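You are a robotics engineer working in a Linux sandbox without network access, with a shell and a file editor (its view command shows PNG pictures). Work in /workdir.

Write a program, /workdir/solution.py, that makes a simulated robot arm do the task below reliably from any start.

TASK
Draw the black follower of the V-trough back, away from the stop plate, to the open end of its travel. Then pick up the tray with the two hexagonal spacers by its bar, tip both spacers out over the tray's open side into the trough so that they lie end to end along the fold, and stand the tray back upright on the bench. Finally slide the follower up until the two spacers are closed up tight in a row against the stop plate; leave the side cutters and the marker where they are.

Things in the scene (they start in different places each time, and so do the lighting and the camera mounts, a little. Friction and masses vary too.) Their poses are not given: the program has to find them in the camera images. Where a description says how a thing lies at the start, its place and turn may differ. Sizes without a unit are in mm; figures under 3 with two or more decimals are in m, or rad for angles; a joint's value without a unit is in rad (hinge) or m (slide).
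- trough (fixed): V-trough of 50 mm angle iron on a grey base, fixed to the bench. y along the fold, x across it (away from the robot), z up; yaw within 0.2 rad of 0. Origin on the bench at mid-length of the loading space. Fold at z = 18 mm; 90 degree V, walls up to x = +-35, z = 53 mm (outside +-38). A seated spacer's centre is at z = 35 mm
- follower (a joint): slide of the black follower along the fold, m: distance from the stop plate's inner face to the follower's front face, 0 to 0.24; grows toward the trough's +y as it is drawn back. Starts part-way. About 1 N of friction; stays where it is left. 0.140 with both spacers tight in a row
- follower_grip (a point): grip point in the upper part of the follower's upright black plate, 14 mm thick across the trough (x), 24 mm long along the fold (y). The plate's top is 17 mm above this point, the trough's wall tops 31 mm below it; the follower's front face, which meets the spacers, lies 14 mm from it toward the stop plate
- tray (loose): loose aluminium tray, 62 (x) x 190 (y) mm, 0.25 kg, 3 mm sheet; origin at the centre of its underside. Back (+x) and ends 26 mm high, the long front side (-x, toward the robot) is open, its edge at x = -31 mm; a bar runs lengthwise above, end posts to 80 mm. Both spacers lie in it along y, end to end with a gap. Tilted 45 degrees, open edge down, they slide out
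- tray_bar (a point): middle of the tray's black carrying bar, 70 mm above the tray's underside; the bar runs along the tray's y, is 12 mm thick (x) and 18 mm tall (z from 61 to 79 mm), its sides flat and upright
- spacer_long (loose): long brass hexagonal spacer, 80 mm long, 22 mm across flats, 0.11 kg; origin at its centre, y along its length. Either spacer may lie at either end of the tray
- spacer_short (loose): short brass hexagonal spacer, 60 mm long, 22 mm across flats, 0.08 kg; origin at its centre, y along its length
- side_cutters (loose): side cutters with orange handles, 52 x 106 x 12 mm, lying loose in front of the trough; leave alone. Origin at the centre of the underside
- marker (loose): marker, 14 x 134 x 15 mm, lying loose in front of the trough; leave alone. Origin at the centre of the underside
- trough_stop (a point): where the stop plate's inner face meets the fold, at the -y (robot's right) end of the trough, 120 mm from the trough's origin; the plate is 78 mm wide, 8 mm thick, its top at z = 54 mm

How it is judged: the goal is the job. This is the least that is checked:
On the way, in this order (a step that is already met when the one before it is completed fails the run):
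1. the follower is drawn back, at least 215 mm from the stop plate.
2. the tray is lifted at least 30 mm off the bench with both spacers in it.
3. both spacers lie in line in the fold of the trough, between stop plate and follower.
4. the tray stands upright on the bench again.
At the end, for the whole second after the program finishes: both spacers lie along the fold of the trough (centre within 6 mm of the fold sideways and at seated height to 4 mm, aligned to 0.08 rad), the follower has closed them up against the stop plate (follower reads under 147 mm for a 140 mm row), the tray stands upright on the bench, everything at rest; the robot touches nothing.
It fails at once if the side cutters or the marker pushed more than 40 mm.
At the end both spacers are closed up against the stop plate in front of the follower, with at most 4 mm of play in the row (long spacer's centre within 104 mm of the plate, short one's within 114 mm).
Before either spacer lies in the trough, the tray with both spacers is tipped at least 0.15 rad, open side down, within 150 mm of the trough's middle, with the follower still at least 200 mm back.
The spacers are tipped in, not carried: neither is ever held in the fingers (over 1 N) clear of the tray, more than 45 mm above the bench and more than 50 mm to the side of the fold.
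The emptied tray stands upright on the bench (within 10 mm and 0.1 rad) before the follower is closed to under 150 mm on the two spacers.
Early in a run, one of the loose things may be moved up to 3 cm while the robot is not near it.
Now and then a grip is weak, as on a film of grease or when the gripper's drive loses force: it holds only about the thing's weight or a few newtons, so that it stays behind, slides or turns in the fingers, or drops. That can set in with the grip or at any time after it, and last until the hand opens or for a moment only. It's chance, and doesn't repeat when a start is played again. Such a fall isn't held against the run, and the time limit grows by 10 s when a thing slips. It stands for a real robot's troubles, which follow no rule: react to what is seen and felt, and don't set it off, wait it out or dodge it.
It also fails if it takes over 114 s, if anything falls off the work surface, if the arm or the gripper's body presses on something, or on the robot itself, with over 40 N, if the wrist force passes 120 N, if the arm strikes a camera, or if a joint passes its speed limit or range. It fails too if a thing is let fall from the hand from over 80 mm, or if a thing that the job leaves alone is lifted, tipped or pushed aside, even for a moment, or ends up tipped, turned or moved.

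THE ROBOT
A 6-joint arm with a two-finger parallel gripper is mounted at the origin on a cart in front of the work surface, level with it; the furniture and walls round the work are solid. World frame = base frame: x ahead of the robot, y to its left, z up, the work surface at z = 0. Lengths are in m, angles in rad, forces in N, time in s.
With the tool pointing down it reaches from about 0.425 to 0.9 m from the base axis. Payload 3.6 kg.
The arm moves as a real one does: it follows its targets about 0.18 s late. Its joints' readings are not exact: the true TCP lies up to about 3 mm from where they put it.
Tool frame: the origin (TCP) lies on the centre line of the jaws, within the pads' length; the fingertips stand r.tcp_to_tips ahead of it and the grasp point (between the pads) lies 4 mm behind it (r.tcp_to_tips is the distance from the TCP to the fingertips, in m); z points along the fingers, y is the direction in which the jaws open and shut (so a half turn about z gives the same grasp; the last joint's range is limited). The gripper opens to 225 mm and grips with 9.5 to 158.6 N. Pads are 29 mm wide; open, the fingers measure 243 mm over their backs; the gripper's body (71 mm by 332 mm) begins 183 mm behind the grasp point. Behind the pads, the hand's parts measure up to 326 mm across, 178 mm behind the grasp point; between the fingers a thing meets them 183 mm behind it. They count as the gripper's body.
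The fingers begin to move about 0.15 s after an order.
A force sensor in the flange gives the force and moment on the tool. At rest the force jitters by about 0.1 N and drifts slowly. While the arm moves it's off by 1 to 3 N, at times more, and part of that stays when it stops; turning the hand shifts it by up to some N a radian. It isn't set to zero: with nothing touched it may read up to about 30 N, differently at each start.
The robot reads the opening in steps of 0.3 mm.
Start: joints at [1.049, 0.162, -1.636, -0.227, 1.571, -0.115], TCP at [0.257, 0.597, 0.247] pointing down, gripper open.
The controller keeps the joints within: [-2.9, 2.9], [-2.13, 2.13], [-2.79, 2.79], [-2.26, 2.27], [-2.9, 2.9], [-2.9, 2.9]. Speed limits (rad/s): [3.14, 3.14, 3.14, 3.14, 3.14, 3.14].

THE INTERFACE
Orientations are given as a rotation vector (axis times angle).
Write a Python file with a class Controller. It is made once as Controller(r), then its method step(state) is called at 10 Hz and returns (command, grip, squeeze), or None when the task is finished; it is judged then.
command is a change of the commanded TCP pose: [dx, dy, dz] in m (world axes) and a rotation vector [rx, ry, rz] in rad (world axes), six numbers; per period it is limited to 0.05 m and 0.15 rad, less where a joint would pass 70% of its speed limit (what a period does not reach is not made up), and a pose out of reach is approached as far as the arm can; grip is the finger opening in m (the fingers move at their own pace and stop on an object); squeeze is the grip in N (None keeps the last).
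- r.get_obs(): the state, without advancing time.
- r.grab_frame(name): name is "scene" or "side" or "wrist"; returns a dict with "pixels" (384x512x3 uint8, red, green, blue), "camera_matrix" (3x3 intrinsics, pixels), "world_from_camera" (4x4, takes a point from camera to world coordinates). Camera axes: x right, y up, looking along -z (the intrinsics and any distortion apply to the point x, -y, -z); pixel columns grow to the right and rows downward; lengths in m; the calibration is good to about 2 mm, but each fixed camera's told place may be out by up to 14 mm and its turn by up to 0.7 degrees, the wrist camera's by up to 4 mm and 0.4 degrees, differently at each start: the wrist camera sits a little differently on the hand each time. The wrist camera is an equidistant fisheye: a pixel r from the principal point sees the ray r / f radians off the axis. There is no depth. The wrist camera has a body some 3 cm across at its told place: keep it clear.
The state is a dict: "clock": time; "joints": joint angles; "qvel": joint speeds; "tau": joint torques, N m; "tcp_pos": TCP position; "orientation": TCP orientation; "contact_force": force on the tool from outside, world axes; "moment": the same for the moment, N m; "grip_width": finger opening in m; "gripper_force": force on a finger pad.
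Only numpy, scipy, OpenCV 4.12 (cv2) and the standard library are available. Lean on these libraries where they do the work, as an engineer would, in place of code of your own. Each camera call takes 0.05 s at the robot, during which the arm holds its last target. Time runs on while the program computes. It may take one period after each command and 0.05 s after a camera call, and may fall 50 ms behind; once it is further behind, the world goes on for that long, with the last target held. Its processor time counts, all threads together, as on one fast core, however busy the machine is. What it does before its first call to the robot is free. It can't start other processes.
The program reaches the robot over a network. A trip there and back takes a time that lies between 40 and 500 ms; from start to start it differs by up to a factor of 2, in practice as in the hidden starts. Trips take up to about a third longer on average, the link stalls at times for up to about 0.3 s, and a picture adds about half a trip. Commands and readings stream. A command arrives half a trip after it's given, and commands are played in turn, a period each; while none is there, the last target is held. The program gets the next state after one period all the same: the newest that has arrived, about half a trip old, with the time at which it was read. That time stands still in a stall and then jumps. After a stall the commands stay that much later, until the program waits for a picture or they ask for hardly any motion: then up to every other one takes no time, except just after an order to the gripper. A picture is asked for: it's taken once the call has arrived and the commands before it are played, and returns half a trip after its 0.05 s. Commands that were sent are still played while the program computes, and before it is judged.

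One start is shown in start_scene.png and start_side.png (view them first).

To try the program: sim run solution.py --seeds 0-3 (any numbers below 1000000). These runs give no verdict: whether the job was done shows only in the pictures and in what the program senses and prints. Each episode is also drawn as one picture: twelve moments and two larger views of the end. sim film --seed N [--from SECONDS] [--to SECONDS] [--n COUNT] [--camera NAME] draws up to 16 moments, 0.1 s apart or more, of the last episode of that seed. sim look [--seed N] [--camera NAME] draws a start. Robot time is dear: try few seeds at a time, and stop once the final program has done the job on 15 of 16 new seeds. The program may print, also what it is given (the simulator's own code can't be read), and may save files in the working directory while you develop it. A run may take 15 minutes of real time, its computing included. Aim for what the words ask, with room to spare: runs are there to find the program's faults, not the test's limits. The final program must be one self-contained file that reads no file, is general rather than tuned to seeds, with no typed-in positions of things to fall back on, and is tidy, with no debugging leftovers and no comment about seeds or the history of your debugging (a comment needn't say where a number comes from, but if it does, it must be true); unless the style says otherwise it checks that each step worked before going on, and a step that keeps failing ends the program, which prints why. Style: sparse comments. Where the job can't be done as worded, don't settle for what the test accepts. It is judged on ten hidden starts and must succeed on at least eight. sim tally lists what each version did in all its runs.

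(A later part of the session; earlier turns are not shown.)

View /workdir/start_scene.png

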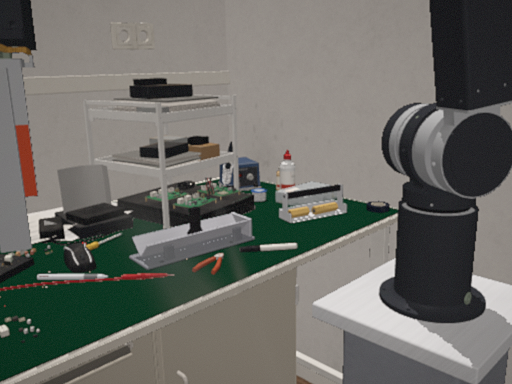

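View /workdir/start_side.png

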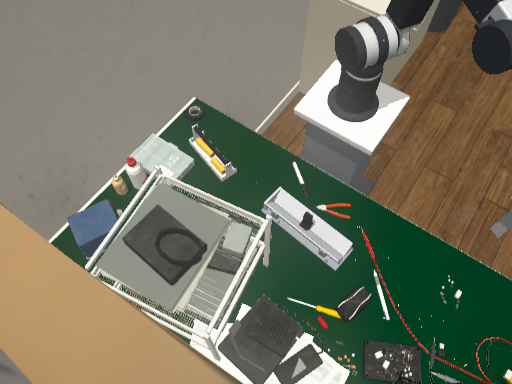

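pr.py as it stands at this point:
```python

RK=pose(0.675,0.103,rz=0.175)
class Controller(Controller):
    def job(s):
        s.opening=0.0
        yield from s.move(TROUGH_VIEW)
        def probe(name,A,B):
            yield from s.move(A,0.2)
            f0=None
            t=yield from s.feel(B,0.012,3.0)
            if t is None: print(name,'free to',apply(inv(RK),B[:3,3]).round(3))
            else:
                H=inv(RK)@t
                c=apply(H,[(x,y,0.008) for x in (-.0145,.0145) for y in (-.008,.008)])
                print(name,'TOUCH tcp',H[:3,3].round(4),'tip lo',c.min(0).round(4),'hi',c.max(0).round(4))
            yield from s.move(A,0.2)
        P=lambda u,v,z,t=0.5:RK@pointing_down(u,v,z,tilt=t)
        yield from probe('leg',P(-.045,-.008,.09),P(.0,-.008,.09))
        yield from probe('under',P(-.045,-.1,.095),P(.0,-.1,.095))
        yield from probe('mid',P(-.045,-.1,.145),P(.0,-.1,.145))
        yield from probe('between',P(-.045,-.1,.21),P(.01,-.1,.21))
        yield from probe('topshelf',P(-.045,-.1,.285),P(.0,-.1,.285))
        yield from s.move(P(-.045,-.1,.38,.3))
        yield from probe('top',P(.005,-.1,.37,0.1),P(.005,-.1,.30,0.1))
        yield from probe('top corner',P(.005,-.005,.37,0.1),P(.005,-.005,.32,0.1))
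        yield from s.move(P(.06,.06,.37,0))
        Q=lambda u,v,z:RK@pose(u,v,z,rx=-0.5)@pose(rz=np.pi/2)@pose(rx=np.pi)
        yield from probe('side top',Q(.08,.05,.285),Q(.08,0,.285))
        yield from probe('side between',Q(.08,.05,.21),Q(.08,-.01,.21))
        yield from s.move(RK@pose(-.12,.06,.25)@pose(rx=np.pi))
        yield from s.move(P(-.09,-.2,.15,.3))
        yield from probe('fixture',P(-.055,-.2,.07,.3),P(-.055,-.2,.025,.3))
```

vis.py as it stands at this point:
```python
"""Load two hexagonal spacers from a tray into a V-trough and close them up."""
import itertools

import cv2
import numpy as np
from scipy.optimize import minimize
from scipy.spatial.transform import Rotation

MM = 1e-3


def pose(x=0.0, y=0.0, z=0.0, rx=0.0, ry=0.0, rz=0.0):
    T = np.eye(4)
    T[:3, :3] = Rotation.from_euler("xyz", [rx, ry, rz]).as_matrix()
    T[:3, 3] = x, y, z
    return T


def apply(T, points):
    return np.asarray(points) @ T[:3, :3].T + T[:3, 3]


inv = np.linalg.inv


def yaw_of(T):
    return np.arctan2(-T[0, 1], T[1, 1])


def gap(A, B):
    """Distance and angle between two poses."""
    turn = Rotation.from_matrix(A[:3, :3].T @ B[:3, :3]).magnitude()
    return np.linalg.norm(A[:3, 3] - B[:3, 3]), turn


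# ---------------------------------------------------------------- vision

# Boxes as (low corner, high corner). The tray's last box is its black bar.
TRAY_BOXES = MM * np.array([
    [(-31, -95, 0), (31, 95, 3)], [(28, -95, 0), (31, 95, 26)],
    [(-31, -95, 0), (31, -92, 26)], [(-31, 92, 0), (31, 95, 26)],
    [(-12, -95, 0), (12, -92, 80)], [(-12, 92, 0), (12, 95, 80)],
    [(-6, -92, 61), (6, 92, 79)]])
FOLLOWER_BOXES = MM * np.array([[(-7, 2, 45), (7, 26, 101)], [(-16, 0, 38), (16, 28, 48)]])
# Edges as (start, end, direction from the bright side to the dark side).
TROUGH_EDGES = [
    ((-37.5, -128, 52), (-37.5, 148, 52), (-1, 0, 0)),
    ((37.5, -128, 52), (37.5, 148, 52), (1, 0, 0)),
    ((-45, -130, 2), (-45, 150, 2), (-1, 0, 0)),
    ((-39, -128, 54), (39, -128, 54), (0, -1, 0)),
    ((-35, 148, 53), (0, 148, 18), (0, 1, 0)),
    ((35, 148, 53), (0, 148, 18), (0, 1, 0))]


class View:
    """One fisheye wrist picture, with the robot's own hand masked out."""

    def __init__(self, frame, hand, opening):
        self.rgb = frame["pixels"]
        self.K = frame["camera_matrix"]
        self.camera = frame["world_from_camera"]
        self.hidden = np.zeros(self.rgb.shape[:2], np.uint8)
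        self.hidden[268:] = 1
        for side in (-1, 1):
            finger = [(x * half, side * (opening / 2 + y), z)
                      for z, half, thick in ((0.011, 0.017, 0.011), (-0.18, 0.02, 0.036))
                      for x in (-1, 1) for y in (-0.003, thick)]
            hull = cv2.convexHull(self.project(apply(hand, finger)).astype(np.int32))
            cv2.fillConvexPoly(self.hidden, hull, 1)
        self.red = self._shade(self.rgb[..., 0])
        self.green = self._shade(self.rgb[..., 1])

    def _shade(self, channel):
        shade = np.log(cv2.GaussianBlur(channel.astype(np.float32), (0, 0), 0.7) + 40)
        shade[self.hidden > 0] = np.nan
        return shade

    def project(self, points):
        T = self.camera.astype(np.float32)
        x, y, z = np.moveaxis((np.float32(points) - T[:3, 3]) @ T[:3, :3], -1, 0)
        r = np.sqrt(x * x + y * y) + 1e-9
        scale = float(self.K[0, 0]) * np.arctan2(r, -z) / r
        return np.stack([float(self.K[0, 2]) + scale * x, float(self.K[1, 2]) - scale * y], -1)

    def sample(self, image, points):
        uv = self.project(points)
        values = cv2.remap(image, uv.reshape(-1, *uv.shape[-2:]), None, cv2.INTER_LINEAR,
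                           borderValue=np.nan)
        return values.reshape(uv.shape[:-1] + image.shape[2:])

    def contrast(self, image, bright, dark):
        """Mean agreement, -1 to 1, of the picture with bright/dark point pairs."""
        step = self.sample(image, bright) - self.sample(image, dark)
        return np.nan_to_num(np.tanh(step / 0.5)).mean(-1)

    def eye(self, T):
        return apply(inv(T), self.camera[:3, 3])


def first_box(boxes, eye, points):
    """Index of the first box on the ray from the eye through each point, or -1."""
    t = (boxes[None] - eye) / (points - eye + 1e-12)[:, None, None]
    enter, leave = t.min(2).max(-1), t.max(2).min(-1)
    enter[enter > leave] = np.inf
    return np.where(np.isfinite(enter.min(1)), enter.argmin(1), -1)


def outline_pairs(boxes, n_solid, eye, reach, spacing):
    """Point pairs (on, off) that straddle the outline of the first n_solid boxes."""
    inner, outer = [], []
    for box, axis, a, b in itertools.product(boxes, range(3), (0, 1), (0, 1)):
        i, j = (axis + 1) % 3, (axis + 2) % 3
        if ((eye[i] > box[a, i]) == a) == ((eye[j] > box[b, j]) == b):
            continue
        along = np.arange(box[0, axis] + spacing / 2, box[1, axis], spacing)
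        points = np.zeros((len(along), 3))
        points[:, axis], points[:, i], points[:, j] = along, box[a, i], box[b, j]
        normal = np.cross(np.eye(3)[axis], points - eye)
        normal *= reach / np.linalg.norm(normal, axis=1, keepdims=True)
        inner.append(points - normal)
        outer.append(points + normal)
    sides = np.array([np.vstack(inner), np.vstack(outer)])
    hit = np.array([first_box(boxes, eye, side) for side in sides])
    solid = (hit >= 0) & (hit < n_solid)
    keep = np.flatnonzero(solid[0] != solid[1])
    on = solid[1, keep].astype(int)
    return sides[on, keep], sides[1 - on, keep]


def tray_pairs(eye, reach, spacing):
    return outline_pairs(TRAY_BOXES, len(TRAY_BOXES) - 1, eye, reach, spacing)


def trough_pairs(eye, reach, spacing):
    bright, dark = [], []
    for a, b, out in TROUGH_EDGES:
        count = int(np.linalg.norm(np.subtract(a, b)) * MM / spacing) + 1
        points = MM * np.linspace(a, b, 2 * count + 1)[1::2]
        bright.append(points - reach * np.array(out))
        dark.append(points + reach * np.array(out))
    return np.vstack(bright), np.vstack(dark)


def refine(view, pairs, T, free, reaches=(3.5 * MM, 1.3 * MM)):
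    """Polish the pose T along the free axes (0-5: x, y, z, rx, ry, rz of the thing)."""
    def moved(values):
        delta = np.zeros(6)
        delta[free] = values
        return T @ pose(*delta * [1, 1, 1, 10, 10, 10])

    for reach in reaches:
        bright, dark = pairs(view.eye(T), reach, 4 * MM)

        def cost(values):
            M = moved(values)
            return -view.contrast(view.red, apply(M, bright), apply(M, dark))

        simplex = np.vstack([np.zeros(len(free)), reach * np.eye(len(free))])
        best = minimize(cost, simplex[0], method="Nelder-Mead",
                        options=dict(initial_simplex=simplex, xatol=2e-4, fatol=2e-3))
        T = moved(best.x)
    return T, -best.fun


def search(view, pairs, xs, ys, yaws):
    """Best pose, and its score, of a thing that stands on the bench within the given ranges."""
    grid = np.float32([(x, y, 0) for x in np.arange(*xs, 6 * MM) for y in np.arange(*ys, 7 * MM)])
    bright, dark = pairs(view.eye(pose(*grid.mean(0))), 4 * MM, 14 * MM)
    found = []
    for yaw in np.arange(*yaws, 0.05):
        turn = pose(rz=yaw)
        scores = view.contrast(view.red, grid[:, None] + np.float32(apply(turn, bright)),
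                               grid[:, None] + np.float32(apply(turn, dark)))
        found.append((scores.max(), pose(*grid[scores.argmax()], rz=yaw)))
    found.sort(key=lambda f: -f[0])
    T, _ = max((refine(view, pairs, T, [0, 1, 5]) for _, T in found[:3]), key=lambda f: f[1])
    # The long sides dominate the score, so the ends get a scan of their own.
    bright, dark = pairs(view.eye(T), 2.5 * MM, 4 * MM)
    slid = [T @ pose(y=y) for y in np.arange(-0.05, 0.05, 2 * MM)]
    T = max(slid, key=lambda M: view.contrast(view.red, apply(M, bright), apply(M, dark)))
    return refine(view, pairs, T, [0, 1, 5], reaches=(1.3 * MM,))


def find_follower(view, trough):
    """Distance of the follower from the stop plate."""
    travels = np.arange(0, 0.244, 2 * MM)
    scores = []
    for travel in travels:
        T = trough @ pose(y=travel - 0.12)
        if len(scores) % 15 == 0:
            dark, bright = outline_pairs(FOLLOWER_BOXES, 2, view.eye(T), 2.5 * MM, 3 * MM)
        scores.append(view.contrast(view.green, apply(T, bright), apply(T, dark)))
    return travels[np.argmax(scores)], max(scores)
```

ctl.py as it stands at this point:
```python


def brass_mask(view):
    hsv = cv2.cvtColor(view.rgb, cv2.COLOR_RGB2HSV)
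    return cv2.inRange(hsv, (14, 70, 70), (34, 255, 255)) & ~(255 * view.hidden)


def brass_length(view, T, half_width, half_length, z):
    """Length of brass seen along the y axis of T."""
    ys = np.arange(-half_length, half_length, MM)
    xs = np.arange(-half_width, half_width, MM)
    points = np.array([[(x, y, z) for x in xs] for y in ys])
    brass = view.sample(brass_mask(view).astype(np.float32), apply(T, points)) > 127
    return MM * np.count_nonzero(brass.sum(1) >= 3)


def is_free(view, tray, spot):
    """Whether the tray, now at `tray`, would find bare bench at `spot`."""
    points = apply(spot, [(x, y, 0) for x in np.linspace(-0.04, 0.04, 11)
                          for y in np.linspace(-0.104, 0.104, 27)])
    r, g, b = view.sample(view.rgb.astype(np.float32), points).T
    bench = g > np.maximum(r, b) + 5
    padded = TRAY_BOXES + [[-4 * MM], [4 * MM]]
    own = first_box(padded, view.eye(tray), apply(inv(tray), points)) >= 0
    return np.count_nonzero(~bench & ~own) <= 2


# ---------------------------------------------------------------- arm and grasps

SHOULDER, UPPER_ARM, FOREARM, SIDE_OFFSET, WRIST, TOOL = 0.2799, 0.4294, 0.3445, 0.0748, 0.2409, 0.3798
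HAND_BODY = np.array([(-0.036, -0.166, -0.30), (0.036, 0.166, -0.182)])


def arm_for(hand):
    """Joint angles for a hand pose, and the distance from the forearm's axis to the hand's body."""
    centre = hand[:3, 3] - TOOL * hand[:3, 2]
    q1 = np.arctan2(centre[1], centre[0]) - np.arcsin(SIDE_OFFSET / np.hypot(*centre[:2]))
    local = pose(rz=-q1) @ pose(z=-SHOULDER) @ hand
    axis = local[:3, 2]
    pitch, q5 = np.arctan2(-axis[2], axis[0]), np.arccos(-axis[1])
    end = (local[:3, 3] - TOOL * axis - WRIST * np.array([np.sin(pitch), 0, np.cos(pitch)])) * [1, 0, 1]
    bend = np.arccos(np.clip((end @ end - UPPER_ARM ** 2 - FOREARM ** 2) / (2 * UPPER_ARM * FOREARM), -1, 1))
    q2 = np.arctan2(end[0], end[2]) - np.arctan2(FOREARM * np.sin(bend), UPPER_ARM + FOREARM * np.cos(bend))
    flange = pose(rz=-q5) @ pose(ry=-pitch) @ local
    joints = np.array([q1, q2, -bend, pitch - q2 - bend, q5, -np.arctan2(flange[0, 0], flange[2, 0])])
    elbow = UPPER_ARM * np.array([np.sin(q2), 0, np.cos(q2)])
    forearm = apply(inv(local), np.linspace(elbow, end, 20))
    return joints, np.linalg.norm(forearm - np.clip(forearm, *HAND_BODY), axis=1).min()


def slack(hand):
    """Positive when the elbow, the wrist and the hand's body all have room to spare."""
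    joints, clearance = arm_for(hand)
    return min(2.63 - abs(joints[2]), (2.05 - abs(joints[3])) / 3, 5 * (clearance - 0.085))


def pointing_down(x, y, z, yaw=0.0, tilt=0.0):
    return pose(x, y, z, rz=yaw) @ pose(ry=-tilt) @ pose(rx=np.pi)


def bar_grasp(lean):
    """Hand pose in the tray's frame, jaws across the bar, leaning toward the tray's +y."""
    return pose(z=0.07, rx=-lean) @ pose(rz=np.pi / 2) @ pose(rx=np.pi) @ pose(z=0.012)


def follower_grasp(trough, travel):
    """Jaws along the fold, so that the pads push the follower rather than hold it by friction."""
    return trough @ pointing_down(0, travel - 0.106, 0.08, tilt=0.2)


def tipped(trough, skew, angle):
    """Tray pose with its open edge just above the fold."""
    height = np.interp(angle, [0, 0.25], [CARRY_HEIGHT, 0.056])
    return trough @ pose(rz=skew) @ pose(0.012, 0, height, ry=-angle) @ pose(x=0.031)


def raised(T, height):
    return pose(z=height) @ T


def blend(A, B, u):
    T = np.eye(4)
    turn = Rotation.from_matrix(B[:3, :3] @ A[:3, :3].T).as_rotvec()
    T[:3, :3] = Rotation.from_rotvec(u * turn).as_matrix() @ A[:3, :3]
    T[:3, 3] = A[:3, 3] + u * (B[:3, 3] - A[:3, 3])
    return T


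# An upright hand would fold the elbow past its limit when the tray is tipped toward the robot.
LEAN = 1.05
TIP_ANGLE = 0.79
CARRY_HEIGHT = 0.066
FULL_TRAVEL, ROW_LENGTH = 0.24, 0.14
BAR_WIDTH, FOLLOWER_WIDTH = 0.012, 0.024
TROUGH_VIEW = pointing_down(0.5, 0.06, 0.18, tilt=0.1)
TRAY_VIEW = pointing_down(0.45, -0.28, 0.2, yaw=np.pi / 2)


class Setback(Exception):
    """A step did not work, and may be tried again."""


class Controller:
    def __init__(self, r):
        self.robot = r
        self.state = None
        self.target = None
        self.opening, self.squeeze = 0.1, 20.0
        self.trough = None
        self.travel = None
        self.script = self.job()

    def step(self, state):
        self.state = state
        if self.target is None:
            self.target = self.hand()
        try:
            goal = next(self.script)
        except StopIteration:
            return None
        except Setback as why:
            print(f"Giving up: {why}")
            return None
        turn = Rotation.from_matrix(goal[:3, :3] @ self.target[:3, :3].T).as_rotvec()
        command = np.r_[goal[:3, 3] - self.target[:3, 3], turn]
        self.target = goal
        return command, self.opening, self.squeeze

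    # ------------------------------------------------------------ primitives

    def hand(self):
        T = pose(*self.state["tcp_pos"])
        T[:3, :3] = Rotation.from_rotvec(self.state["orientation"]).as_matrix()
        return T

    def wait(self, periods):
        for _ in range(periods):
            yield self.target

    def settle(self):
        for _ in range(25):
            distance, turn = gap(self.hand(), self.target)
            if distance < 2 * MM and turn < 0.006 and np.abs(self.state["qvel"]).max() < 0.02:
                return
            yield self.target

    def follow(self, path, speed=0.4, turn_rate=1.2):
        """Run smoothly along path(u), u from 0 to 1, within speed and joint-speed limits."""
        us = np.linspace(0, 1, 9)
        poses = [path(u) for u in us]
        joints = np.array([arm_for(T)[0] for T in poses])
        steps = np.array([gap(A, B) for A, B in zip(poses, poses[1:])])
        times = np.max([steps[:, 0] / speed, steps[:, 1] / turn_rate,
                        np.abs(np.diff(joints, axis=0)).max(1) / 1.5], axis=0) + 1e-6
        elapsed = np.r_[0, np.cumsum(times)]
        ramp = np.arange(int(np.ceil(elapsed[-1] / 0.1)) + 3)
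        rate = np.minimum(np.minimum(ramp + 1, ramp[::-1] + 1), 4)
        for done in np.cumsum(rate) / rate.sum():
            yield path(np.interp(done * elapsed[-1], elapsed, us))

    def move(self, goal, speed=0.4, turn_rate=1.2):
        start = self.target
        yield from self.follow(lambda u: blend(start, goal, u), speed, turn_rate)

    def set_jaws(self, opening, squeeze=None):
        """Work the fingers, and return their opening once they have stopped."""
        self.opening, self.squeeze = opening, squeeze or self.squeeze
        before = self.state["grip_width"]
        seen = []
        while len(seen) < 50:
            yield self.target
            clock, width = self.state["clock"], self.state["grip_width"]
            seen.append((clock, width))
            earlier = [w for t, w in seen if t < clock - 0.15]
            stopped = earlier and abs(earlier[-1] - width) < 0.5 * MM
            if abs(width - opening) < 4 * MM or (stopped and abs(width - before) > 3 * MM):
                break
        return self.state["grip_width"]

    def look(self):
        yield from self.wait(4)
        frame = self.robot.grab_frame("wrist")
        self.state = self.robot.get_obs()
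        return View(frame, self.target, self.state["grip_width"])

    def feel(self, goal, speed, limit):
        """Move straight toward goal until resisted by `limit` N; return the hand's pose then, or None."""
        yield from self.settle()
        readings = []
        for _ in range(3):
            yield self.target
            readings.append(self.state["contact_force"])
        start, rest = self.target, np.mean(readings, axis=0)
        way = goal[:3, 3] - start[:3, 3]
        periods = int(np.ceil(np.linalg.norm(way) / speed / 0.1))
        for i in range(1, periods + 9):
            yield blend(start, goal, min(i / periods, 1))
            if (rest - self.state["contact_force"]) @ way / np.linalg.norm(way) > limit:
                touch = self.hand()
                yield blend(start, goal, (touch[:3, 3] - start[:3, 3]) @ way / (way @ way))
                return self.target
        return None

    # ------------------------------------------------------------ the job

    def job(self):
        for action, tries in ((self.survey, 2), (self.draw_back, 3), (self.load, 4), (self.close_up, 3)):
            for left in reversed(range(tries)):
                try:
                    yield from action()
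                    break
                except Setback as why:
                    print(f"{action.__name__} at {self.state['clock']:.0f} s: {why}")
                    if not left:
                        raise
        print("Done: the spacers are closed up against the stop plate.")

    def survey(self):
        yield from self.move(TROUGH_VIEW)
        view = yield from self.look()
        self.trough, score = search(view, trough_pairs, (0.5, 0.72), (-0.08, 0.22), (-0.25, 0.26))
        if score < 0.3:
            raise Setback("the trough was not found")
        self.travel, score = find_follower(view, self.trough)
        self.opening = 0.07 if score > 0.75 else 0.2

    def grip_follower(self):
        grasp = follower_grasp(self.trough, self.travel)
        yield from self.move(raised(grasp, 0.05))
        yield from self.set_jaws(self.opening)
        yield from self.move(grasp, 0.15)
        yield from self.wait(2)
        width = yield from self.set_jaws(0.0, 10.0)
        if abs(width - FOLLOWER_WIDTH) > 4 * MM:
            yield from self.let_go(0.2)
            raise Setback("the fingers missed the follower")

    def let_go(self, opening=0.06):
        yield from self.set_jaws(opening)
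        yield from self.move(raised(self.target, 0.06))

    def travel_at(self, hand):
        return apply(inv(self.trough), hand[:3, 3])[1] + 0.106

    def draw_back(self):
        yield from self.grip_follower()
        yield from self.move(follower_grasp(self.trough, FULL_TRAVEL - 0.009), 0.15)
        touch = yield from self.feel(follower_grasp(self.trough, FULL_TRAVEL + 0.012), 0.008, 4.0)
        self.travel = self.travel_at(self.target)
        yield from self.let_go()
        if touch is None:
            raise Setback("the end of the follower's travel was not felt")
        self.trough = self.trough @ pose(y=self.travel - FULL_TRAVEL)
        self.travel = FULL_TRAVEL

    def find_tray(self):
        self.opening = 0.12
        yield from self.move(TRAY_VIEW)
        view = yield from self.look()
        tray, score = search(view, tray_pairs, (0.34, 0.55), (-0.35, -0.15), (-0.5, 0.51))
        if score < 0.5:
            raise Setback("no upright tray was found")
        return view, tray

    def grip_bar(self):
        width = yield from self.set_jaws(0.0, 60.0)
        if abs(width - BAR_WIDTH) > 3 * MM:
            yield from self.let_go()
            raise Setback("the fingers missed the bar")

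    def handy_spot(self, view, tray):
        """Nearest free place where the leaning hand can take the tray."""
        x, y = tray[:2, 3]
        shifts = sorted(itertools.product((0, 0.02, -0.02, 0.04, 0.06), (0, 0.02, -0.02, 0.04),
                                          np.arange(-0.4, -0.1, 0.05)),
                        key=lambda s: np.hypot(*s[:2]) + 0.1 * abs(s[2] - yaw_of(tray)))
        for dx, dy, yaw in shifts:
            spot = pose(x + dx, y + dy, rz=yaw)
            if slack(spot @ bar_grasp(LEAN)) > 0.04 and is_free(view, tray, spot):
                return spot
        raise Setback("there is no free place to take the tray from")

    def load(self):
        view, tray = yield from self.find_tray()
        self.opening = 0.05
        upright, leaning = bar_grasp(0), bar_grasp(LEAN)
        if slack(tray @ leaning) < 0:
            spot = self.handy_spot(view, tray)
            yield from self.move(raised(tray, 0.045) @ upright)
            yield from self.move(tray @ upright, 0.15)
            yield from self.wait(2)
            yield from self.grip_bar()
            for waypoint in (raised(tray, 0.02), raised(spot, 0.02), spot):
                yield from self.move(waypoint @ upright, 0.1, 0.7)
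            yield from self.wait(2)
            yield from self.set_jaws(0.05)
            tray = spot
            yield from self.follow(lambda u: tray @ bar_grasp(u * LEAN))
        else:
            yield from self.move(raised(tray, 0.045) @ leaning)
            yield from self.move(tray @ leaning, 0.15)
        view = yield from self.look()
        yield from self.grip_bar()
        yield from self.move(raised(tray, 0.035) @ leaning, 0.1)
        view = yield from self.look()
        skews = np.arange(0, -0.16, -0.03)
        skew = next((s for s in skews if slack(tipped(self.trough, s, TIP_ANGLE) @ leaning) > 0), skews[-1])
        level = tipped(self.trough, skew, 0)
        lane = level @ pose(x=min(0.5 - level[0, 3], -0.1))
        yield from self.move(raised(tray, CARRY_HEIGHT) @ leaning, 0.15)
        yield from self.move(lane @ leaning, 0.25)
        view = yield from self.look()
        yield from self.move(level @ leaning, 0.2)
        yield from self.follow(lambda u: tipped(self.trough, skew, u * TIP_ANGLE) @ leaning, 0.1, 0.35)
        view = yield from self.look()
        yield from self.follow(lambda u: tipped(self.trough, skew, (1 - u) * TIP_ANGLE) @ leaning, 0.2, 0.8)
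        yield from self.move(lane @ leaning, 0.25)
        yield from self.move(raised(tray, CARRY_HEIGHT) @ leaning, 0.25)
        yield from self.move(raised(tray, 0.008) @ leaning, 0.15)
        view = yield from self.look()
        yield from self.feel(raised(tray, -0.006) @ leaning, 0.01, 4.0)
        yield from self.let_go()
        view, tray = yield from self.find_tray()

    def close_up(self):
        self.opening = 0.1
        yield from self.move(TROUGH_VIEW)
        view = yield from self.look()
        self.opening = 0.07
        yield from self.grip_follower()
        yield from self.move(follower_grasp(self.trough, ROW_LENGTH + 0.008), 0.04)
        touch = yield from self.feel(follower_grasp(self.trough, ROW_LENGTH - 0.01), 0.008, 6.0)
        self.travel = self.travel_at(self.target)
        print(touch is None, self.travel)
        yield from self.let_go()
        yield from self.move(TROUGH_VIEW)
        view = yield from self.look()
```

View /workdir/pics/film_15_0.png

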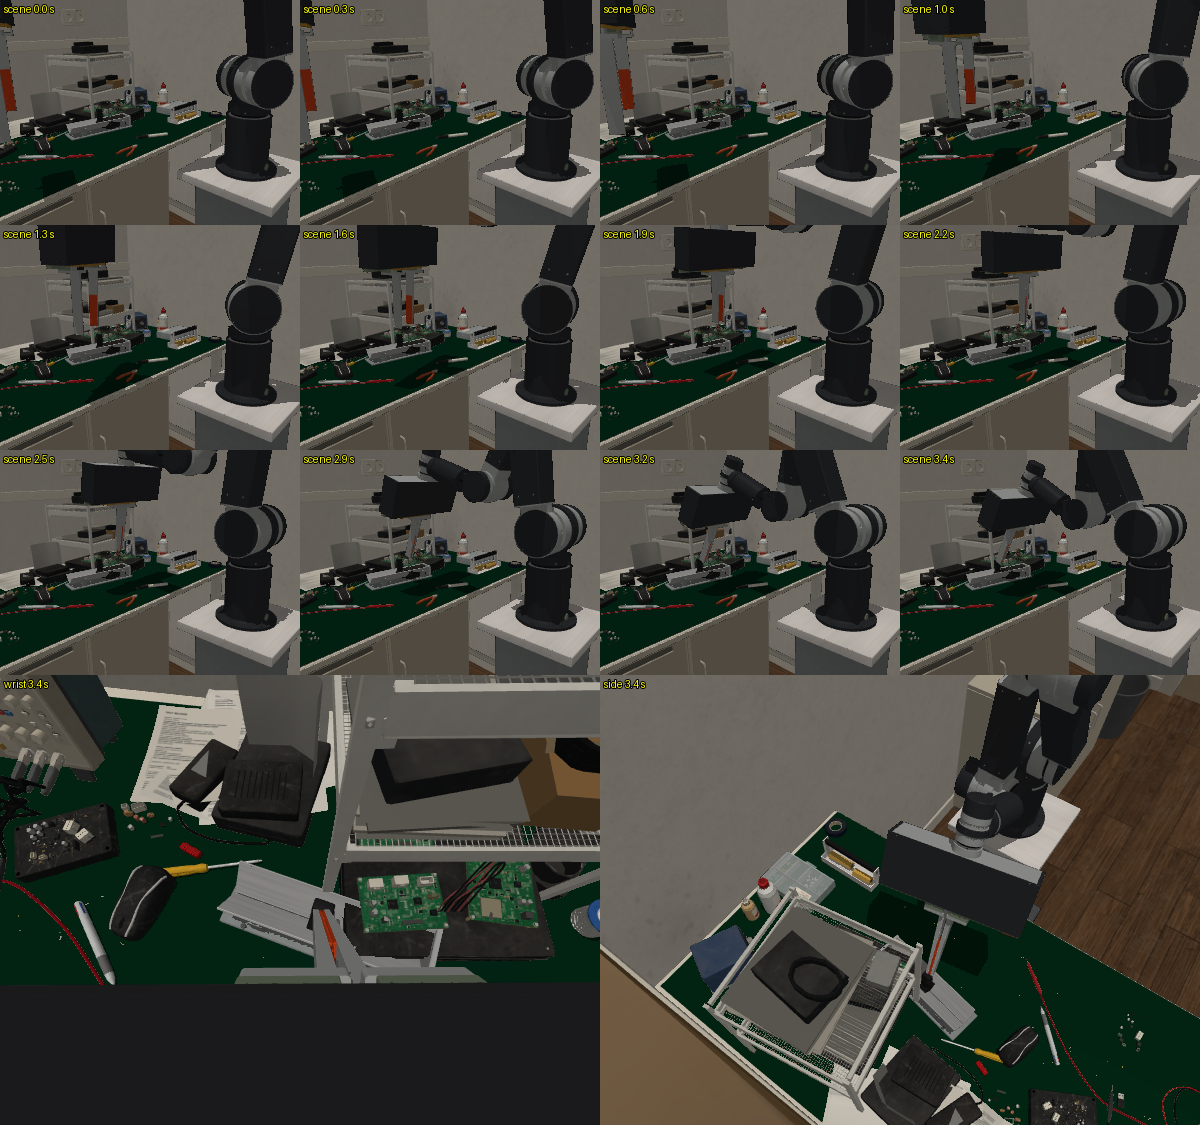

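```bash
cd /workdir; sed -i "s|        yield from probe('leg'|        yield from s.move(P(-.045,-.008,.18))\n        yield from probe('leg'|" pr.py; cat vis.py ctl.py pr.py > dev2.py; sim run dev2.py --seeds 11
```

```text
seed 11: ran (83.11 s)
  peaks (forces smoothed over 0.04 s; joint_speed as a share of its limit): {'wrist_N': 103.17, 'joint_speed': 0.43}
  printed:
    leg free to [ 0.    -0.008  0.09 ]
    under free to [ 0.    -0.1    0.095]
    mid TOUCH tcp [-0.0009 -0.1     0.145 ] tip lo [-0.0098 -0.108   0.131 ] hi [ 0.0157 -0.092   0.1449]
    between free to [ 0.01 -0.1   0.21]
    topshelf TOUCH tcp [-0.0043 -0.1     0.285 ] tip lo [-0.0132 -0.108   0.271 ] hi [ 0.0123 -0.092   0.2849]
    top free to [ 0.005 -0.1    0.3  ]
    top corner free to [ 0.005 -0.005  0.32 ]
    side top free to [ 0.08  -0.     0.285]
    side between free to [ 0.08 -0.01  0.21]
    fixture free to [-0.055 -0.2    0.025]
seed 11 drawn, picture: /workdir/pics/film_16_11.png
1 run
```

```bash
cd /workdir; python3 - <<'E'
s=open('pr.py').read()
s=s[:s.index("        yield from s.move(P(-.045,-.008,.18))")].replace("0.012,3.0","0.007,2.5")
s+='''        yield from s.move(P(-.045,-.008,.18))
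        yield from probe('leg',P(-.0,-.005,.09),P(.025,-.005,.09))
        yield from s.move(P(-.02,-.1,.105))
        yield from probe('under',P(.0,-.1,.105),P(.04,-.1,.105))
        yield from s.move(P(-.03,-.1,.105));yield from s.move(P(-.03,-.1,.24))
        yield from probe('under top',P(.0,-.1,.24),P(.04,-.1,.24))
        yield from s.move(P(-.03,-.1,.24));yield from s.move(P(-.03,-.28,.28))
        yield from probe('topshelf right',P(-.02,-.28,.28),P(.01,-.28,.28))
        yield from s.move(P(-.03,-.1,.34,.3))
        yield from s.move(P(.04,-.06,.34,0))
        yield from probe('top',P(.04,-.06,.322,0.0),P(.04,-.06,.28,0.0))
        yield from s.move(P(.06,.06,.34,0))
        Q=lambda u,v,z:RK@pose(u,v,z,rx=-0.7)@pose(rz=np.pi/2)@pose(rx=np.pi)
        yield from s.move(Q(.06,.04,.28))
        yield from probe('side top',Q(.05,.02,.28),Q(.05,-.03,.28))
        yield from probe('side top2',Q(.17,.02,.28),Q(.17,-.03,.28))
        yield from s.move(Q(.05,.04,.28));yield from s.move(Q(.05,.04,.145))
        yield from probe('side mid',Q(.05,.015,.145),Q(.05,-.03,.145))
        s.trough=RK
'''
open('pr.py','w').write(s)
E
cat vis.py ctl.py pr.py hook.py > dev2.py; sim run dev2.py --seeds 11
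```

```text
seed 11: ran (56.94 s)
  peaks (forces smoothed over 0.04 s; joint_speed as a share of its limit): {'wrist_N': 58.23, 'joint_speed': 0.43}
  printed:
    leg free to [ 0.025 -0.005  0.09 ]
    under TOUCH tcp [ 0.0143 -0.1     0.105 ] tip lo [ 0.0054 -0.108   0.091 ] hi [ 0.0309 -0.092   0.1049]
    under top TOUCH tcp [ 0.0191 -0.1     0.24  ] tip lo [ 0.0102 -0.108   0.226 ] hi [ 0.0357 -0.092   0.2399]
    topshelf right TOUCH tcp [-0.0064 -0.28    0.28  ] tip lo [-0.0152 -0.288   0.266 ] hi [ 0.0102 -0.272   0.2799]
    top TOUCH tcp [ 0.04   -0.06    0.3226] tip lo [ 0.0255 -0.068   0.3146] hi [ 0.0545 -0.052   0.3146]
    side top TOUCH tcp [ 0.05   -0.0085  0.28  ] tip lo [ 0.042  -0.0247  0.2645] hi [ 0.058  -0.0026  0.2832]
    side top2 TOUCH tcp [ 0.17   -0.0109  0.28  ] tip lo [ 0.162  -0.0272  0.2645] hi [ 0.178  -0.005   0.2832]
    side mid TOUCH tcp [ 0.05   -0.0147  0.145 ] tip lo [ 0.042  -0.031   0.1295] hi [ 0.058  -0.0088  0.1482]
    r_-10.3214 [0.675 0.103] 0.18
seed 11 drawn, picture: /workdir/pics/film_17_11.png
1 run
```

```bash
cd /workdir; cat > lg.py <<'E'
import pickle,glob,sys,numpy as np
np.set_printoptions(precision=4,suppress=True,linewidth=200)
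log,fr,tr=pickle.load(open(glob.glob('d/r_'+sys.argv[1]+'*')[0],'rb'))
a,b=float(sys.argv[2]),float(sys.argv[3]);k=int(sys.argv[4]) if len(sys.argv)>4 else 1
for s,T,o,w in log[::k]:
    if a<=s['clock']<=b: print("%.2f"%s['clock'],s['tcp_pos'],((T[:3,3]-s['tcp_pos'])*1e3).round(1),s['contact_force'].round(1),"w %.4f f %.1f"%(s['grip_width'],s['gripper_force']),w)
E
python3 - <<'E'
import pickle,glob,numpy as np
np.set_printoptions(precision=4,suppress=True,linewidth=200)
log,fr,tr=pickle.load(open(glob.glob('/workdir/d/r_-10.32*')[0],'rb'))
F=np.array([s['contact_force'] for s,*_ in log]);b=np.median(F,0);d=np.linalg.norm(F-b,axis=1)
idx=[i for i in range(3,len(d)-3) if d[i]>12 and d[i]==d[i-3:i+4].max()]
for i in idx:
    print('---')
    for s,T,o,w in log[i-5:i+4]: print("%.2f"%s['clock'],s['tcp_pos'],((T[:3,3]-s['tcp_pos'])*1e3).round(1),(s['contact_force']-b).round(1),w)
E
```

```text
---
13.77 [0.7052 0.007  0.1055] [ 3.5  0.4 -0.5] [-1.6 -0.6 -1.7] probe/feel
13.88 [0.706  0.0071 0.1055] [ 3.4  0.4 -0.5] [-1.1 -0.6 -2. ] probe/feel
13.97 [0.7065 0.0072 0.1054] [ 0.  -0.2 -0.4] [-4.7 -1.  -0.7] probe/feel
14.07 [0.7068 0.0072 0.1051] [-2.7 -0.6 -0.1] [-10.1  -1.4   1. ] probe/move/follow
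14.18 [0.7071 0.0072 0.1047] [-7.7 -1.4  0.3] [-14.8  -1.9   2.1] probe/move/follow
14.28 [0.7074 0.0072 0.1044] [-12.7  -2.2   0.6] [-19.7  -2.2   3.7] probe/move/follow
14.36 [0.7075 0.0071 0.1042] [-15.1  -2.6   0.8] [-19.   -2.    2.9] probe/move/follow
14.47 [0.7075 0.0071 0.1042] [-20.   -3.5   0.8] [-18.9  -2.1   2.8] move/follow
14.57 [0.7066 0.0073 0.1035] [-29.   -5.4   1.5] [ 0.1 -1.6 -0.9] move/follow
---
19.98 [0.71   0.0078 0.2405] [ 3.5  0.4 -0.5] [-1.6 -1.  -1.8] probe/feel
20.07 [0.7106 0.008  0.2405] [ 3.5  0.4 -0.5] [-1.5 -1.2 -1.6] probe/feel
20.18 [0.7112 0.008  0.2404] [ 0.  -0.1 -0.4] [-7.6 -1.4  0.3] probe/feel
20.27 [0.7115 0.008  0.2401] [-3.4 -0.7 -0.1] [-13.1  -1.3   1.7] probe/move/follow
20.38 [0.712  0.008  0.2397] [-10.1  -1.8   0.3] [-21.8  -2.3   3.9] probe/move/follow
20.48 [0.7123 0.0079 0.2393] [-16.7  -2.8   0.7] [-28.3  -2.5   5.8] probe/move/follow
20.56 [0.7124 0.0079 0.2391] [-20.   -3.3   0.9] [-27.2  -2.7   4.3] probe/move/follow
20.67 [0.7124 0.0079 0.2391] [-24.9  -4.2   0.9] [-27.2  -2.5   4.4] move/follow
20.77 [0.7114 0.0081 0.2393] [-33.8  -6.2   0.7] [-0.2  0.9 -1.6] move/follow
---
25.27 [ 0.7162 -0.1738  0.2804] [ 3.6  0.3 -0.4] [-1.5 -1.4 -1.5] probe/feel
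25.38 [ 0.7169 -0.1737  0.2804] [ 3.6  0.4 -0.4] [-1.9 -1.2 -1.9] probe/feel
25.47 [ 0.7175 -0.1737  0.2803] [ 0.  -0.1 -0.3] [-5.8 -0.7 -0.7] probe/feel
25.57 [ 0.7179 -0.1738  0.2801] [-2.6 -0.5 -0.1] [-11.7  -0.3   0.9] probe/move/follow
25.68 [ 0.7183 -0.174   0.2798] [-7.5 -1.   0.2] [-17.6   0.4   2.3] probe/move/follow
25.77 [ 0.7186 -0.1742  0.2794] [-12.3  -1.7   0.6] [-24.5   1.3   4.7] probe/move/follow
25.88 [ 0.7188 -0.1743  0.2793] [-14.7  -1.9   0.7] [-23.4   0.3   3.6] probe/move/follow
25.97 [ 0.7187 -0.1743  0.2793] [-16.7   6.8   3.7] [-23.4   0.4   3.7] move/follow
26.05 [ 0.7187 -0.1742  0.2793] [-20.8  24.4   9.7] [-18.7  -0.9  -1.6] move/follow
---
29.38 [0.7252 0.0512 0.3225] [-0.4 -0.3 -0. ] [-11.2  -0.3  16.3] probe/move/follow
29.48 [0.7253 0.0512 0.3223] [-0.5 -0.3 -0.1] [-22.   -0.3  29.5] probe/move/follow
29.57 [0.7255 0.0512 0.3222] [-0.6 -0.3 -0.1] [-32.9  -0.2  42.2] probe/move/follow
29.68 [0.7255 0.0511 0.3222] [-0.7 -0.2 -0.2] [-36.3  -0.   45.4] probe/move/follow
29.77 [0.7255 0.0511 0.3222] [-0.8  7.3  0.9] [-36.2  -0.3  45.5] move/follow
29.88 [0.7256 0.0511 0.3222] [-0.9 22.5  3.2] [-36.4  -0.1  45.6] move/follow
29.98 [0.7255 0.0511 0.3222] [-1.2 45.4  6.6] [-36.4  -0.1  45.5] move/follow
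30.07 [0.7255 0.0512 0.3222] [-1.4 75.8 11.1] [-36.3   0.   45.4] move/follow
30.17 [0.7255 0.0512 0.3222] [-1.6 98.5 14.4] [-30.4  -5.5  43.6] move/follow
---
38.27 [0.7259 0.1034 0.2805] [-0.2 -0.  -0.5] [2.2 5.  0.2] probe/feel
38.37 [0.726  0.1031 0.2805] [-0.8  3.3 -0.5] [1.4 8.6 0.6] probe/move/follow
38.48 [0.7261 0.1029 0.2805] [-2.   9.8 -0.5] [-0.3 12.8  0.8] probe/move/follow
38.57 [0.7261 0.1028 0.2805] [-3.7 19.2 -0.5] [-1.5 15.3  1. ] probe/move/follow
38.67 [0.7261 0.1028 0.2805] [-4.8 25.5 -0.5] [-1.8 16.1  1.1] probe/move/follow
38.77 [0.7261 0.1028 0.2805] [-5.4 28.6 -0.5] [-1.8 16.1  1.5] probe/move/follow
38.88 [0.7255 0.1032 0.2805] [-0.5 28.9 -0.5] [ 4.3  1.7 -1.9] probe/move/follow
38.97 [0.7243 0.1065 0.2823] [ 9.1 27.1 -2.3] [ 3.2 -0.   0.6] probe/move/follow
39.08 [0.7236 0.1155 0.2837] [22.5 20.4 -3.7] [3.7 0.6 1.3] probe/move/follow
---
45.88 [0.8445 0.1222 0.2805] [ 0.6 -4.8 -0.5] [2.2 4.4 0.4] probe/feel
46.07 [0.8446 0.1219 0.2805] [-0.2 -0.  -0.5] [ 0.7 10.2  0.9] probe/feel
46.17 [0.8446 0.1217 0.2805] [-0.9  3.5 -0.5] [-0.4 12.6  1. ] probe/move/follow
46.27 [0.8446 0.1217 0.2805] [-2.1 10.3 -0.5] [-1.1 14.6  1.2] probe/move/follow
46.38 [0.8447 0.1216 0.2805] [-3.9 20.6 -0.5] [-2.2 17.2  1.3] probe/move/follow
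46.45 [0.8447 0.1215 0.2804] [-5.1 27.4 -0.4] [-3.  19.5  1.3] probe/move/follow
46.58 [0.8447 0.1215 0.2805] [-5.8 30.8 -0.5] [-2.2 18.   1.1] probe/move/follow
46.67 [0.8445 0.1215 0.2806] [-11.6  30.7  -0.6] [ 5.3 14.3 -5.5] move/follow
46.77 [0.8437 0.1229 0.2827] [-22.9  29.2  -2.7] [3.3 0.4 0.4] move/follow
```

```bash
cd /workdir; python3 - <<'E'
s=open('vis.py').read()
s=s.replace('''    T = np.eye(4)
    T[:3, :3] = Rotation.from_euler("xyz", [rx, ry, rz]).as_matrix()
    T[:3, 3] = x, y, z
    return T
''','''    """Turn by the rotation vector (rx, ry, rz), at the place (x, y, z)."""
    T = np.eye(4)
    T[:3, :3] = cv2.Rodrigues(np.array([rx, ry, rz], float))[0]
    T[:3, 3] = x, y, z
    return T


def turn_between(A, B):
    return Rotation.from_matrix(B[:3, :3] @ A[:3, :3].T).as_rotvec()


def blend(A, B, u):
    T = pose(0, 0, 0, *u * turn_between(A, B)) @ A
    T[:3, 3] = A[:3, 3] + u * (B[:3, 3] - A[:3, 3])
    return T


def raised(T, height):
    return pose(z=height) @ T
''').replace('''    turn = Rotation.from_matrix(A[:3, :3].T @ B[:3, :3]).magnitude()
    return np.linalg.norm(A[:3, 3] - B[:3, 3]), turn''','''    return np.linalg.norm(A[:3, 3] - B[:3, 3]), np.linalg.norm(turn_between(A, B))''')
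c=open('ctl.py').read()
s+=c[:c.index("\n\n# ---------------------------------------------------------------- arm")]
open('vis.py','w').write(s)
open('plan.py','w').write('''

# ---------------------------------------------------------------- planning

SHOULDER, UPPER_ARM, FOREARM = 0.2799, 0.4294, 0.3445
SIDE_OFFSET, WRIST, TOOL = 0.0748, 0.2409, 0.3798
HAND_BODY = np.array([(-0.036, -0.166, -0.30), (0.036, 0.166, -0.182)])
HAND_CAMERA = np.array([(0.06, -0.045, -0.31), (0.10, 0.0, -0.265)])
# Keep-out boxes round the shelves of the rack, the fixed furniture behind the trough.
RACK = pose(0.675, 0.103, rz=0.175)
RACK_SHELVES = np.array([[(0.008, -0.31, 0.132), (0.3, -0.018, 0.23)],
                         [(0.008, -0.31, 0.27), (0.3, -0.018, 0.32)],
                         [(0.035, -0.31, 0.32), (0.3, -0.018, 0.41)]])

# An upright hand would fold the elbow past its limit when the tray is tipped toward the robot.
LEAN = 1.05
TIP_ANGLE = 0.79
CARRY_HEIGHT = 0.066
FULL_TRAVEL, ROW_LENGTH = 0.24, 0.14
BAR_WIDTH, FOLLOWER_WIDTH = 0.012, 0.024


def surface_points(box, spacing=0.015):
    axes = [np.linspace(lo, hi, int((hi - lo) / spacing) + 2) for lo, hi in box.T]
    points = np.array(list(itertools.product(*axes)))
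    return points[(points == box[:, None]).any((0, 2))]


def finger_points(opening, side, count):
    """Points along the four long edges of a tapered finger."""
    tip, root = ([(x * half, side * (opening / 2 + y), z) for x in (-1, 1) for y in (0, thick)]
                 for z, half, thick in ((0.008, 0.0145, 0.009), (-0.182, 0.02, 0.034)))
    return np.linspace(tip, root, count).reshape(-1, 3)


HAND_POINTS = np.vstack([surface_points(HAND_BODY), surface_points(HAND_CAMERA),
                         finger_points(BAR_WIDTH, -1, 20), finger_points(BAR_WIDTH, 1, 20)])
TRAY_POINTS = np.vstack([surface_points(box, 0.03) for box in TRAY_BOXES])


def distance_to(box, points):
    outside = np.maximum(np.maximum(box[0] - points, points - box[1]), 0)
    return np.sqrt(np.einsum("ij,ij->i", outside, outside).min())


def rack_clearance(T, points=HAND_POINTS):
    points = apply(inv(RACK) @ T, points)
    return min(distance_to(box, points) for box in RACK_SHELVES)


def arm_for(hand):
    """Joint angles for a hand pose, and the distance from the forearm's axis to the hand's body."""
    centre = hand[:3, 3] - TOOL * hand[:3, 2]
    q1 = np.arctan2(centre[1], centre[0]) - np.arcsin(SIDE_OFFSET / np.hypot(*centre[:2]))
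    local = pose(z=-SHOULDER, rz=-q1) @ hand
    axis = local[:3, 2]
    pitch, q5 = np.arctan2(-axis[2], axis[0]), np.arccos(-axis[1])
    end = local[:3, 3] - TOOL * axis - WRIST * np.array([np.sin(pitch), 0, np.cos(pitch)])
    end[1] = 0
    cosine = (end @ end - UPPER_ARM ** 2 - FOREARM ** 2) / (2 * UPPER_ARM * FOREARM)
    bend = np.arccos(np.clip(cosine, -1, 1))
    q2 = (np.arctan2(end[0], end[2])
          - np.arctan2(FOREARM * np.sin(bend), UPPER_ARM + FOREARM * np.cos(bend)))
    flange = pose(rz=-q5) @ pose(ry=-pitch) @ local
    q6 = -np.arctan2(flange[0, 0], flange[2, 0])
    elbow = UPPER_ARM * np.array([np.sin(q2), 0, np.cos(q2)])
    forearm = apply(inv(local), np.linspace(elbow, end, 20))
    return np.array([q1, q2, -bend, pitch - q2 - bend, q5, q6]), distance_to(HAND_BODY, forearm)


def room(hand):
    """Room to the nearest limit: 0 at the limit, 1 or more when there is plenty."""
    joints, clearance = arm_for(hand)
    return min((2.79 - abs(joints[2])) / 0.15, (2.26 - abs(joints[3])) / 0.2,
               (clearance - 0.065) / 0.02, rack_clearance(hand) / 0.018)


def room_along(hands, count=5):
    return min(room(blend(A, B, u)) for A, B in zip(hands, hands[1:])
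               for u in np.linspace(0, 1, count))


def first_roomy(options, measure):
    """The first option with plenty of room, or else the one with the most."""
    best, most = None, 0.3
    for option in options:
        amount = measure(option)
        if amount >= 1:
            return option
        if amount > most:
            best, most = option, amount
    if best is None:
        raise Setback("there is no room for the move between the rack and the arm's limits")
    return best


def pointing_down(x, y, z, yaw=0.0, tilt=0.0):
    return pose(x, y, z, rz=yaw) @ pose(ry=-tilt) @ pose(rx=np.pi)


def bar_grasp(lean, offset=0.0):
    """Hand pose in the tray's frame: jaws across the bar, leaning toward the tray's +y."""
    return pose(0, offset, 0.07, rx=-lean) @ pointing_down(0, 0, -0.01, yaw=np.pi / 2)


def follower_grasp(trough, travel, tilt):
    """Jaws along the fold, so that the pads push the follower rather than hold it by friction."""
    return trough @ pointing_down(0, travel - 0.106, 0.08, tilt=tilt)


def plan_follower_tilt(trough):
    def measure(tilt):
        a, b = (follower_grasp(trough, travel, tilt) for travel in (0.03, FULL_TRAVEL))
        return room_along([a, b, raised(b, 0.06), raised(a, 0.06), a])
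    return first_roomy((0.2, 0.3, 0.4, 0.1), measure)


def plan_tipping(trough):
    """Tray poses from over the fold to fully tipped, and the leaning grasp that reaches them."""
    def lay_out(option):
        skew, shift, offset, entry, edge = option
        stages = ((edge, CARRY_HEIGHT - 0.002, entry), (0.01, 0.059, 0.36),
                  (0.012, 0.057, 0.58), (0.012, 0.057, TIP_ANGLE))
        trays = [trough @ pose(y=shift, rz=skew) @ pose(x, 0, z, ry=-angle) @ pose(x=0.031)
                 for x, z, angle in stages]
        return trays, bar_grasp(LEAN, offset)

    def measure(option):
        trays, grasp = lay_out(option)
        least = np.inf
        for tray in (trays[0], trays[3], trays[1], trays[2]):
            least = min(least, room(tray @ grasp), rack_clearance(tray, TRAY_POINTS) / 0.012)
            if least < 0.3:
                break
        return least

    options = itertools.product(np.linspace(-0.12, 0.12, 7), (0, 0.012), (0, 0.015, 0.03),
                                (0.12, 0.2), (0.008, -0.004))
    ranked = sorted(options, key=lambda o: (o[0] / 0.08) ** 2 + o[1] / 0.015 + (o[2] / 0.025) ** 2
                    + o[3] / 0.08 - o[4] / 0.012)
    return lay_out(first_roomy(ranked, measure))


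def plan_carry(start, entry, grasp):
    """Tray poses that take the wide hand past the front of the rack before moving out to the trough."""
    def lay_out(option):
        x, ahead, turn = option
        yaw = yaw_of(entry)
        y = entry[1, 3] + ahead + max(np.tan(yaw) * (x - entry[0, 3]), 0)
        return [raised(start, CARRY_HEIGHT - start[2, 3]), pose(x, y, CARRY_HEIGHT, rz=yaw + turn), entry]

    options = sorted(itertools.product((0.5, 0.48, 0.46, 0.44, 0.42), (0, 0.02), (0, -0.1, 0.1)),
                     key=lambda o: -o[0] + o[1] + 0.2 * abs(o[2]))
    return lay_out(first_roomy(options, lambda o: room_along([T @ grasp for T in lay_out(o)], 7)))


def plan_pick_up(view, tray, grasp):
    """Nearest free place from which the leaning hand can take the tray."""
    def measure(spot):
        amount = room_along([spot @ grasp, raised(spot, CARRY_HEIGHT) @ grasp], 2)
        if spot is tray:
            return amount
        return amount - 0.2 if amount > 0.5 and is_free(view, tray, spot) else 0

    x, y = tray[:2, 3]
    shifts = sorted(itertools.product((0, 0.02, -0.02, 0.04, -0.04, 0.06), (0, 0.02, -0.02, 0.04),
                                      np.arange(-0.35, -0.04, 0.05)),
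                    key=lambda s: np.hypot(*s[:2]) + 0.1 * abs(s[2] - yaw_of(tray)))
    return first_roomy([tray] + [pose(x + dx, y + dy, rz=yaw) for dx, dy, yaw in shifts], measure)
''')
s=open('vis.py').read()
s=s.replace('''def pose(''','''class Setback(Exception):
    """A step did not work, and may be tried again."""


def pose(''',1)
s=s.replace('''            finger = [(x * half, side * (opening / 2 + y), z)
                      for z, half, thick in ((0.011, 0.017, 0.011), (-0.18, 0.02, 0.036))
                      for x in (-1, 1) for y in (-0.003, thick)]
''','''            finger = finger_points(opening, side, 2)
''').replace('''        self.red =''','''        self.hidden = cv2.dilate(self.hidden, np.ones((7, 7), np.uint8))
        self.red =''')
open('vis.py','w').write(s)
E
cat vis.py plan.py > core.py; cat > t6.py <<'E'
import core,time
from core import *
core.is_free=lambda *a:True
rng=np.random.default_rng(0)
cases=[(x,y,w) for x in (.56,.61,.668) for y in (-.02,.05,.14) for w in (-.2,0,.2)]
for x,y,w in cases:
    tr=pose(x,y,rz=w);tray=pose(rng.uniform(.385,.48),rng.uniform(-.3,-.22),rz=rng.uniform(-.28,.28))
    t=time.process_time();o="%.3f %5.2f %5.2f "%(x,y,w)
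    try:
        ti=plan_follower_tilt(tr);o+="tilt %.1f "%ti
        trays,g=plan_tipping(tr);e=inv(tr)@trays[0]@pose(x=-.031)
        o+="skew %5.2f edge %s entry %.2f off %.3f room %.2f rack %.3f|"%(yaw_of(e),e[:2,3].round(3),np.arcsin(e[2,0]),g[1,3]+.0087,room_along([T@g for T in trays]),min(rack_clearance(T@g) for T in trays))
        sp=plan_pick_up(None,tray,g);o+=" tray %s %.2f -> %s %.2f"%(tray[:2,3].round(3),yaw_of(tray),sp[:2,3].round(3),yaw_of(sp))
        c=plan_carry(sp,trays[0],g);o+=" via %s %.2f room %.2f"%(c[1][:2,3].round(3),yaw_of(c[1]),room_along([T@g for T in c],20))
    except Setback as e: o+=" FAIL"
    print(o,"%.2fs"%(time.process_time()-t))
E
python3 t6.py
```

```text
0.560 -0.02 -0.20 tilt 0.2 skew  0.08 edge [0.008 0.001] entry 0.12 off 0.030 room 1.03 rack 0.019| tray [ 0.446 -0.278] -0.26 -> [ 0.446 -0.278] -0.26 via [ 0.46  -0.008] -0.12 room 0.88 0.13s
0.560 -0.02  0.00 tilt 0.2 skew  0.04 edge [0.008 0.   ] entry 0.12 off 0.000 room 1.26 rack 0.023| tray [ 0.387 -0.235] 0.23 -> [ 0.387 -0.235] -0.20 via [ 0.5   -0.018] 0.04 room 1.26 0.05s
0.560 -0.02  0.20 tilt 0.2 skew -0.04 edge [ 0.008 -0.   ] entry 0.12 off 0.015 room 1.24 rack 0.060| tray [ 0.443 -0.242] 0.02 -> [ 0.443 -0.242] -0.15 via [ 0.5   -0.014] 0.16 room 1.62 0.05s
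0.560  0.05 -0.20 tilt 0.2 skew -0.00 edge [ 0.008 -0.   ] entry 0.12 off 0.000 room 2.31 rack 0.042| tray [ 0.474 -0.235] -0.28 -> [ 0.454 -0.235] -0.25 via [0.44  0.074] -0.10 room 1.27 0.16s
0.560  0.05  0.00 tilt 0.2 skew -0.00 edge [0.008 0.   ] entry 0.12 off 0.000 room 3.80 rack 0.074| tray [ 0.466 -0.297] 0.13 -> [ 0.446 -0.297] -0.30 via [0.5  0.05] 0.10 room 1.10 0.10s
0.560  0.05  0.20 tilt 0.2 skew  0.00 edge [0.008 0.   ] entry 0.12 off 0.000 room 1.61 rack 0.081| tray [ 0.402 -0.231] 0.02 -> [ 0.402 -0.231] -0.15 via [0.5   0.058] 0.20 room 1.54 0.05s
0.560  0.14 -0.20 tilt 0.2 skew -0.00 edge [ 0.008 -0.   ] entry 0.12 off 0.000 room 4.96 rack 0.089| tray [ 0.413 -0.266] -0.26 -> [ 0.413 -0.266] -0.26 via [0.5   0.152] -0.20 room 1.14 0.04s
0.560  0.14  0.00 tilt 0.2 skew -0.00 edge [0.008 0.   ] entry 0.12 off 0.000 room 4.82 rack 0.087| tray [ 0.397 -0.246] 0.08 -> [ 0.397 -0.246] -0.20 via [0.5  0.14] -0.00 room 1.66 0.05s
0.560  0.14  0.20 tilt 0.2 skew  0.00 edge [ 0.008 -0.   ] entry 0.12 off 0.000 room 3.40 rack 0.087| tray [ 0.443 -0.269] 0.28 -> [ 0.443 -0.269] -0.25 via [0.5   0.148] 0.20 room 1.67 0.05s
0.610 -0.02 -0.20 tilt 0.2 skew  0.08 edge [-0.004  0.012] entry 0.12 off 0.030 room 1.07 rack 0.019| tray [ 0.478 -0.245] 0.08 -> [ 0.478 -0.225] -0.05 via [0.5   0.005] -0.02 room 1.07 0.19s
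0.610 -0.02  0.00 tilt 0.2 skew -0.00 edge [0.008 0.   ] entry 0.12 off 0.015 room 1.12 rack 0.020| tray [ 0.45  -0.269] -0.20 -> [ 0.45  -0.269] -0.20 via [ 0.5  -0.02] -0.00 room 1.01 0.05s
0.610 -0.02  0.20 tilt 0.2 skew -0.04 edge [ 0.008 -0.   ] entry 0.12 off 0.015 room 1.14 rack 0.037| tray [ 0.454 -0.258] -0.11 -> [ 0.454 -0.258] -0.15 via [ 0.5   -0.014] 0.16 room 1.23 0.05s
0.610  0.05 -0.20 tilt 0.2 skew -0.00 edge [-0.004 -0.   ] entry 0.12 off 0.000 room 1.46 rack 0.026| tray [ 0.431 -0.229] 0.24 -> [ 0.431 -0.229] -0.15 via [0.5   0.072] -0.20 room 1.01 0.06s
0.610  0.05  0.00 tilt 0.2 skew -0.00 edge [0.008 0.   ] entry 0.12 off 0.000 room 1.36 rack 0.024| tray [ 0.419 -0.254] -0.10 -> [ 0.419 -0.254] -0.20 via [0.5  0.05] -0.00 room 1.36 0.05s
0.610  0.05  0.20 tilt 0.2 skew  0.00 edge [0.008 0.   ] entry 0.12 off 0.000 room 1.75 rack 0.032| tray [ 0.441 -0.273] -0.06 -> [ 0.441 -0.273] -0.25 via [0.5   0.058] 0.20 room 1.58 0.05s
0.610  0.14 -0.20 tilt 0.2 skew -0.00 edge [ 0.008 -0.   ] entry 0.12 off 0.000 room 2.37 rack 0.043| tray [ 0.47  -0.282] 0.07 -> [ 0.45  -0.282] -0.25 via [0.46 0.17] -0.10 room 1.10 0.14s
0.610  0.14  0.00 tilt 0.2 skew -0.00 edge [0.008 0.   ] entry 0.12 off 0.000 room 2.42 rack 0.044| tray [ 0.393 -0.233] 0.16 -> [ 0.393 -0.233] -0.20 via [0.5  0.14] -0.00 room 2.02 0.05s
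0.610  0.14  0.20 tilt 0.2 skew  0.00 edge [ 0.008 -0.   ] entry 0.12 off 0.000 room 2.69 rack 0.048| tray [ 0.408 -0.23 ] -0.25 -> [ 0.408 -0.23 ] -0.25 via [0.5   0.148] 0.20 room 2.65 0.04s
0.668 -0.02 -0.20  FAIL 0.03s
0.668 -0.02  0.00  FAIL 0.03s
0.668 -0.02  0.20 tilt 0.3  FAIL 0.18s
0.668  0.05 -0.20  FAIL 0.03s
0.668  0.05  0.00  FAIL 0.03s
0.668  0.05  0.20 tilt 0.3  FAIL 0.17s
0.668  0.14 -0.20 tilt 0.3 skew -0.08 edge [-0.004  0.012] entry 0.20 off 0.000 room 1.91 rack 0.034| tray [ 0.427 -0.224] -0.00 -> [ 0.427 -0.224] -0.15 via [0.5   0.201] -0.28 room 1.70 0.23s
0.668  0.14  0.00  FAIL 0.03s
0.668  0.14  0.20  FAIL 0.03s
```

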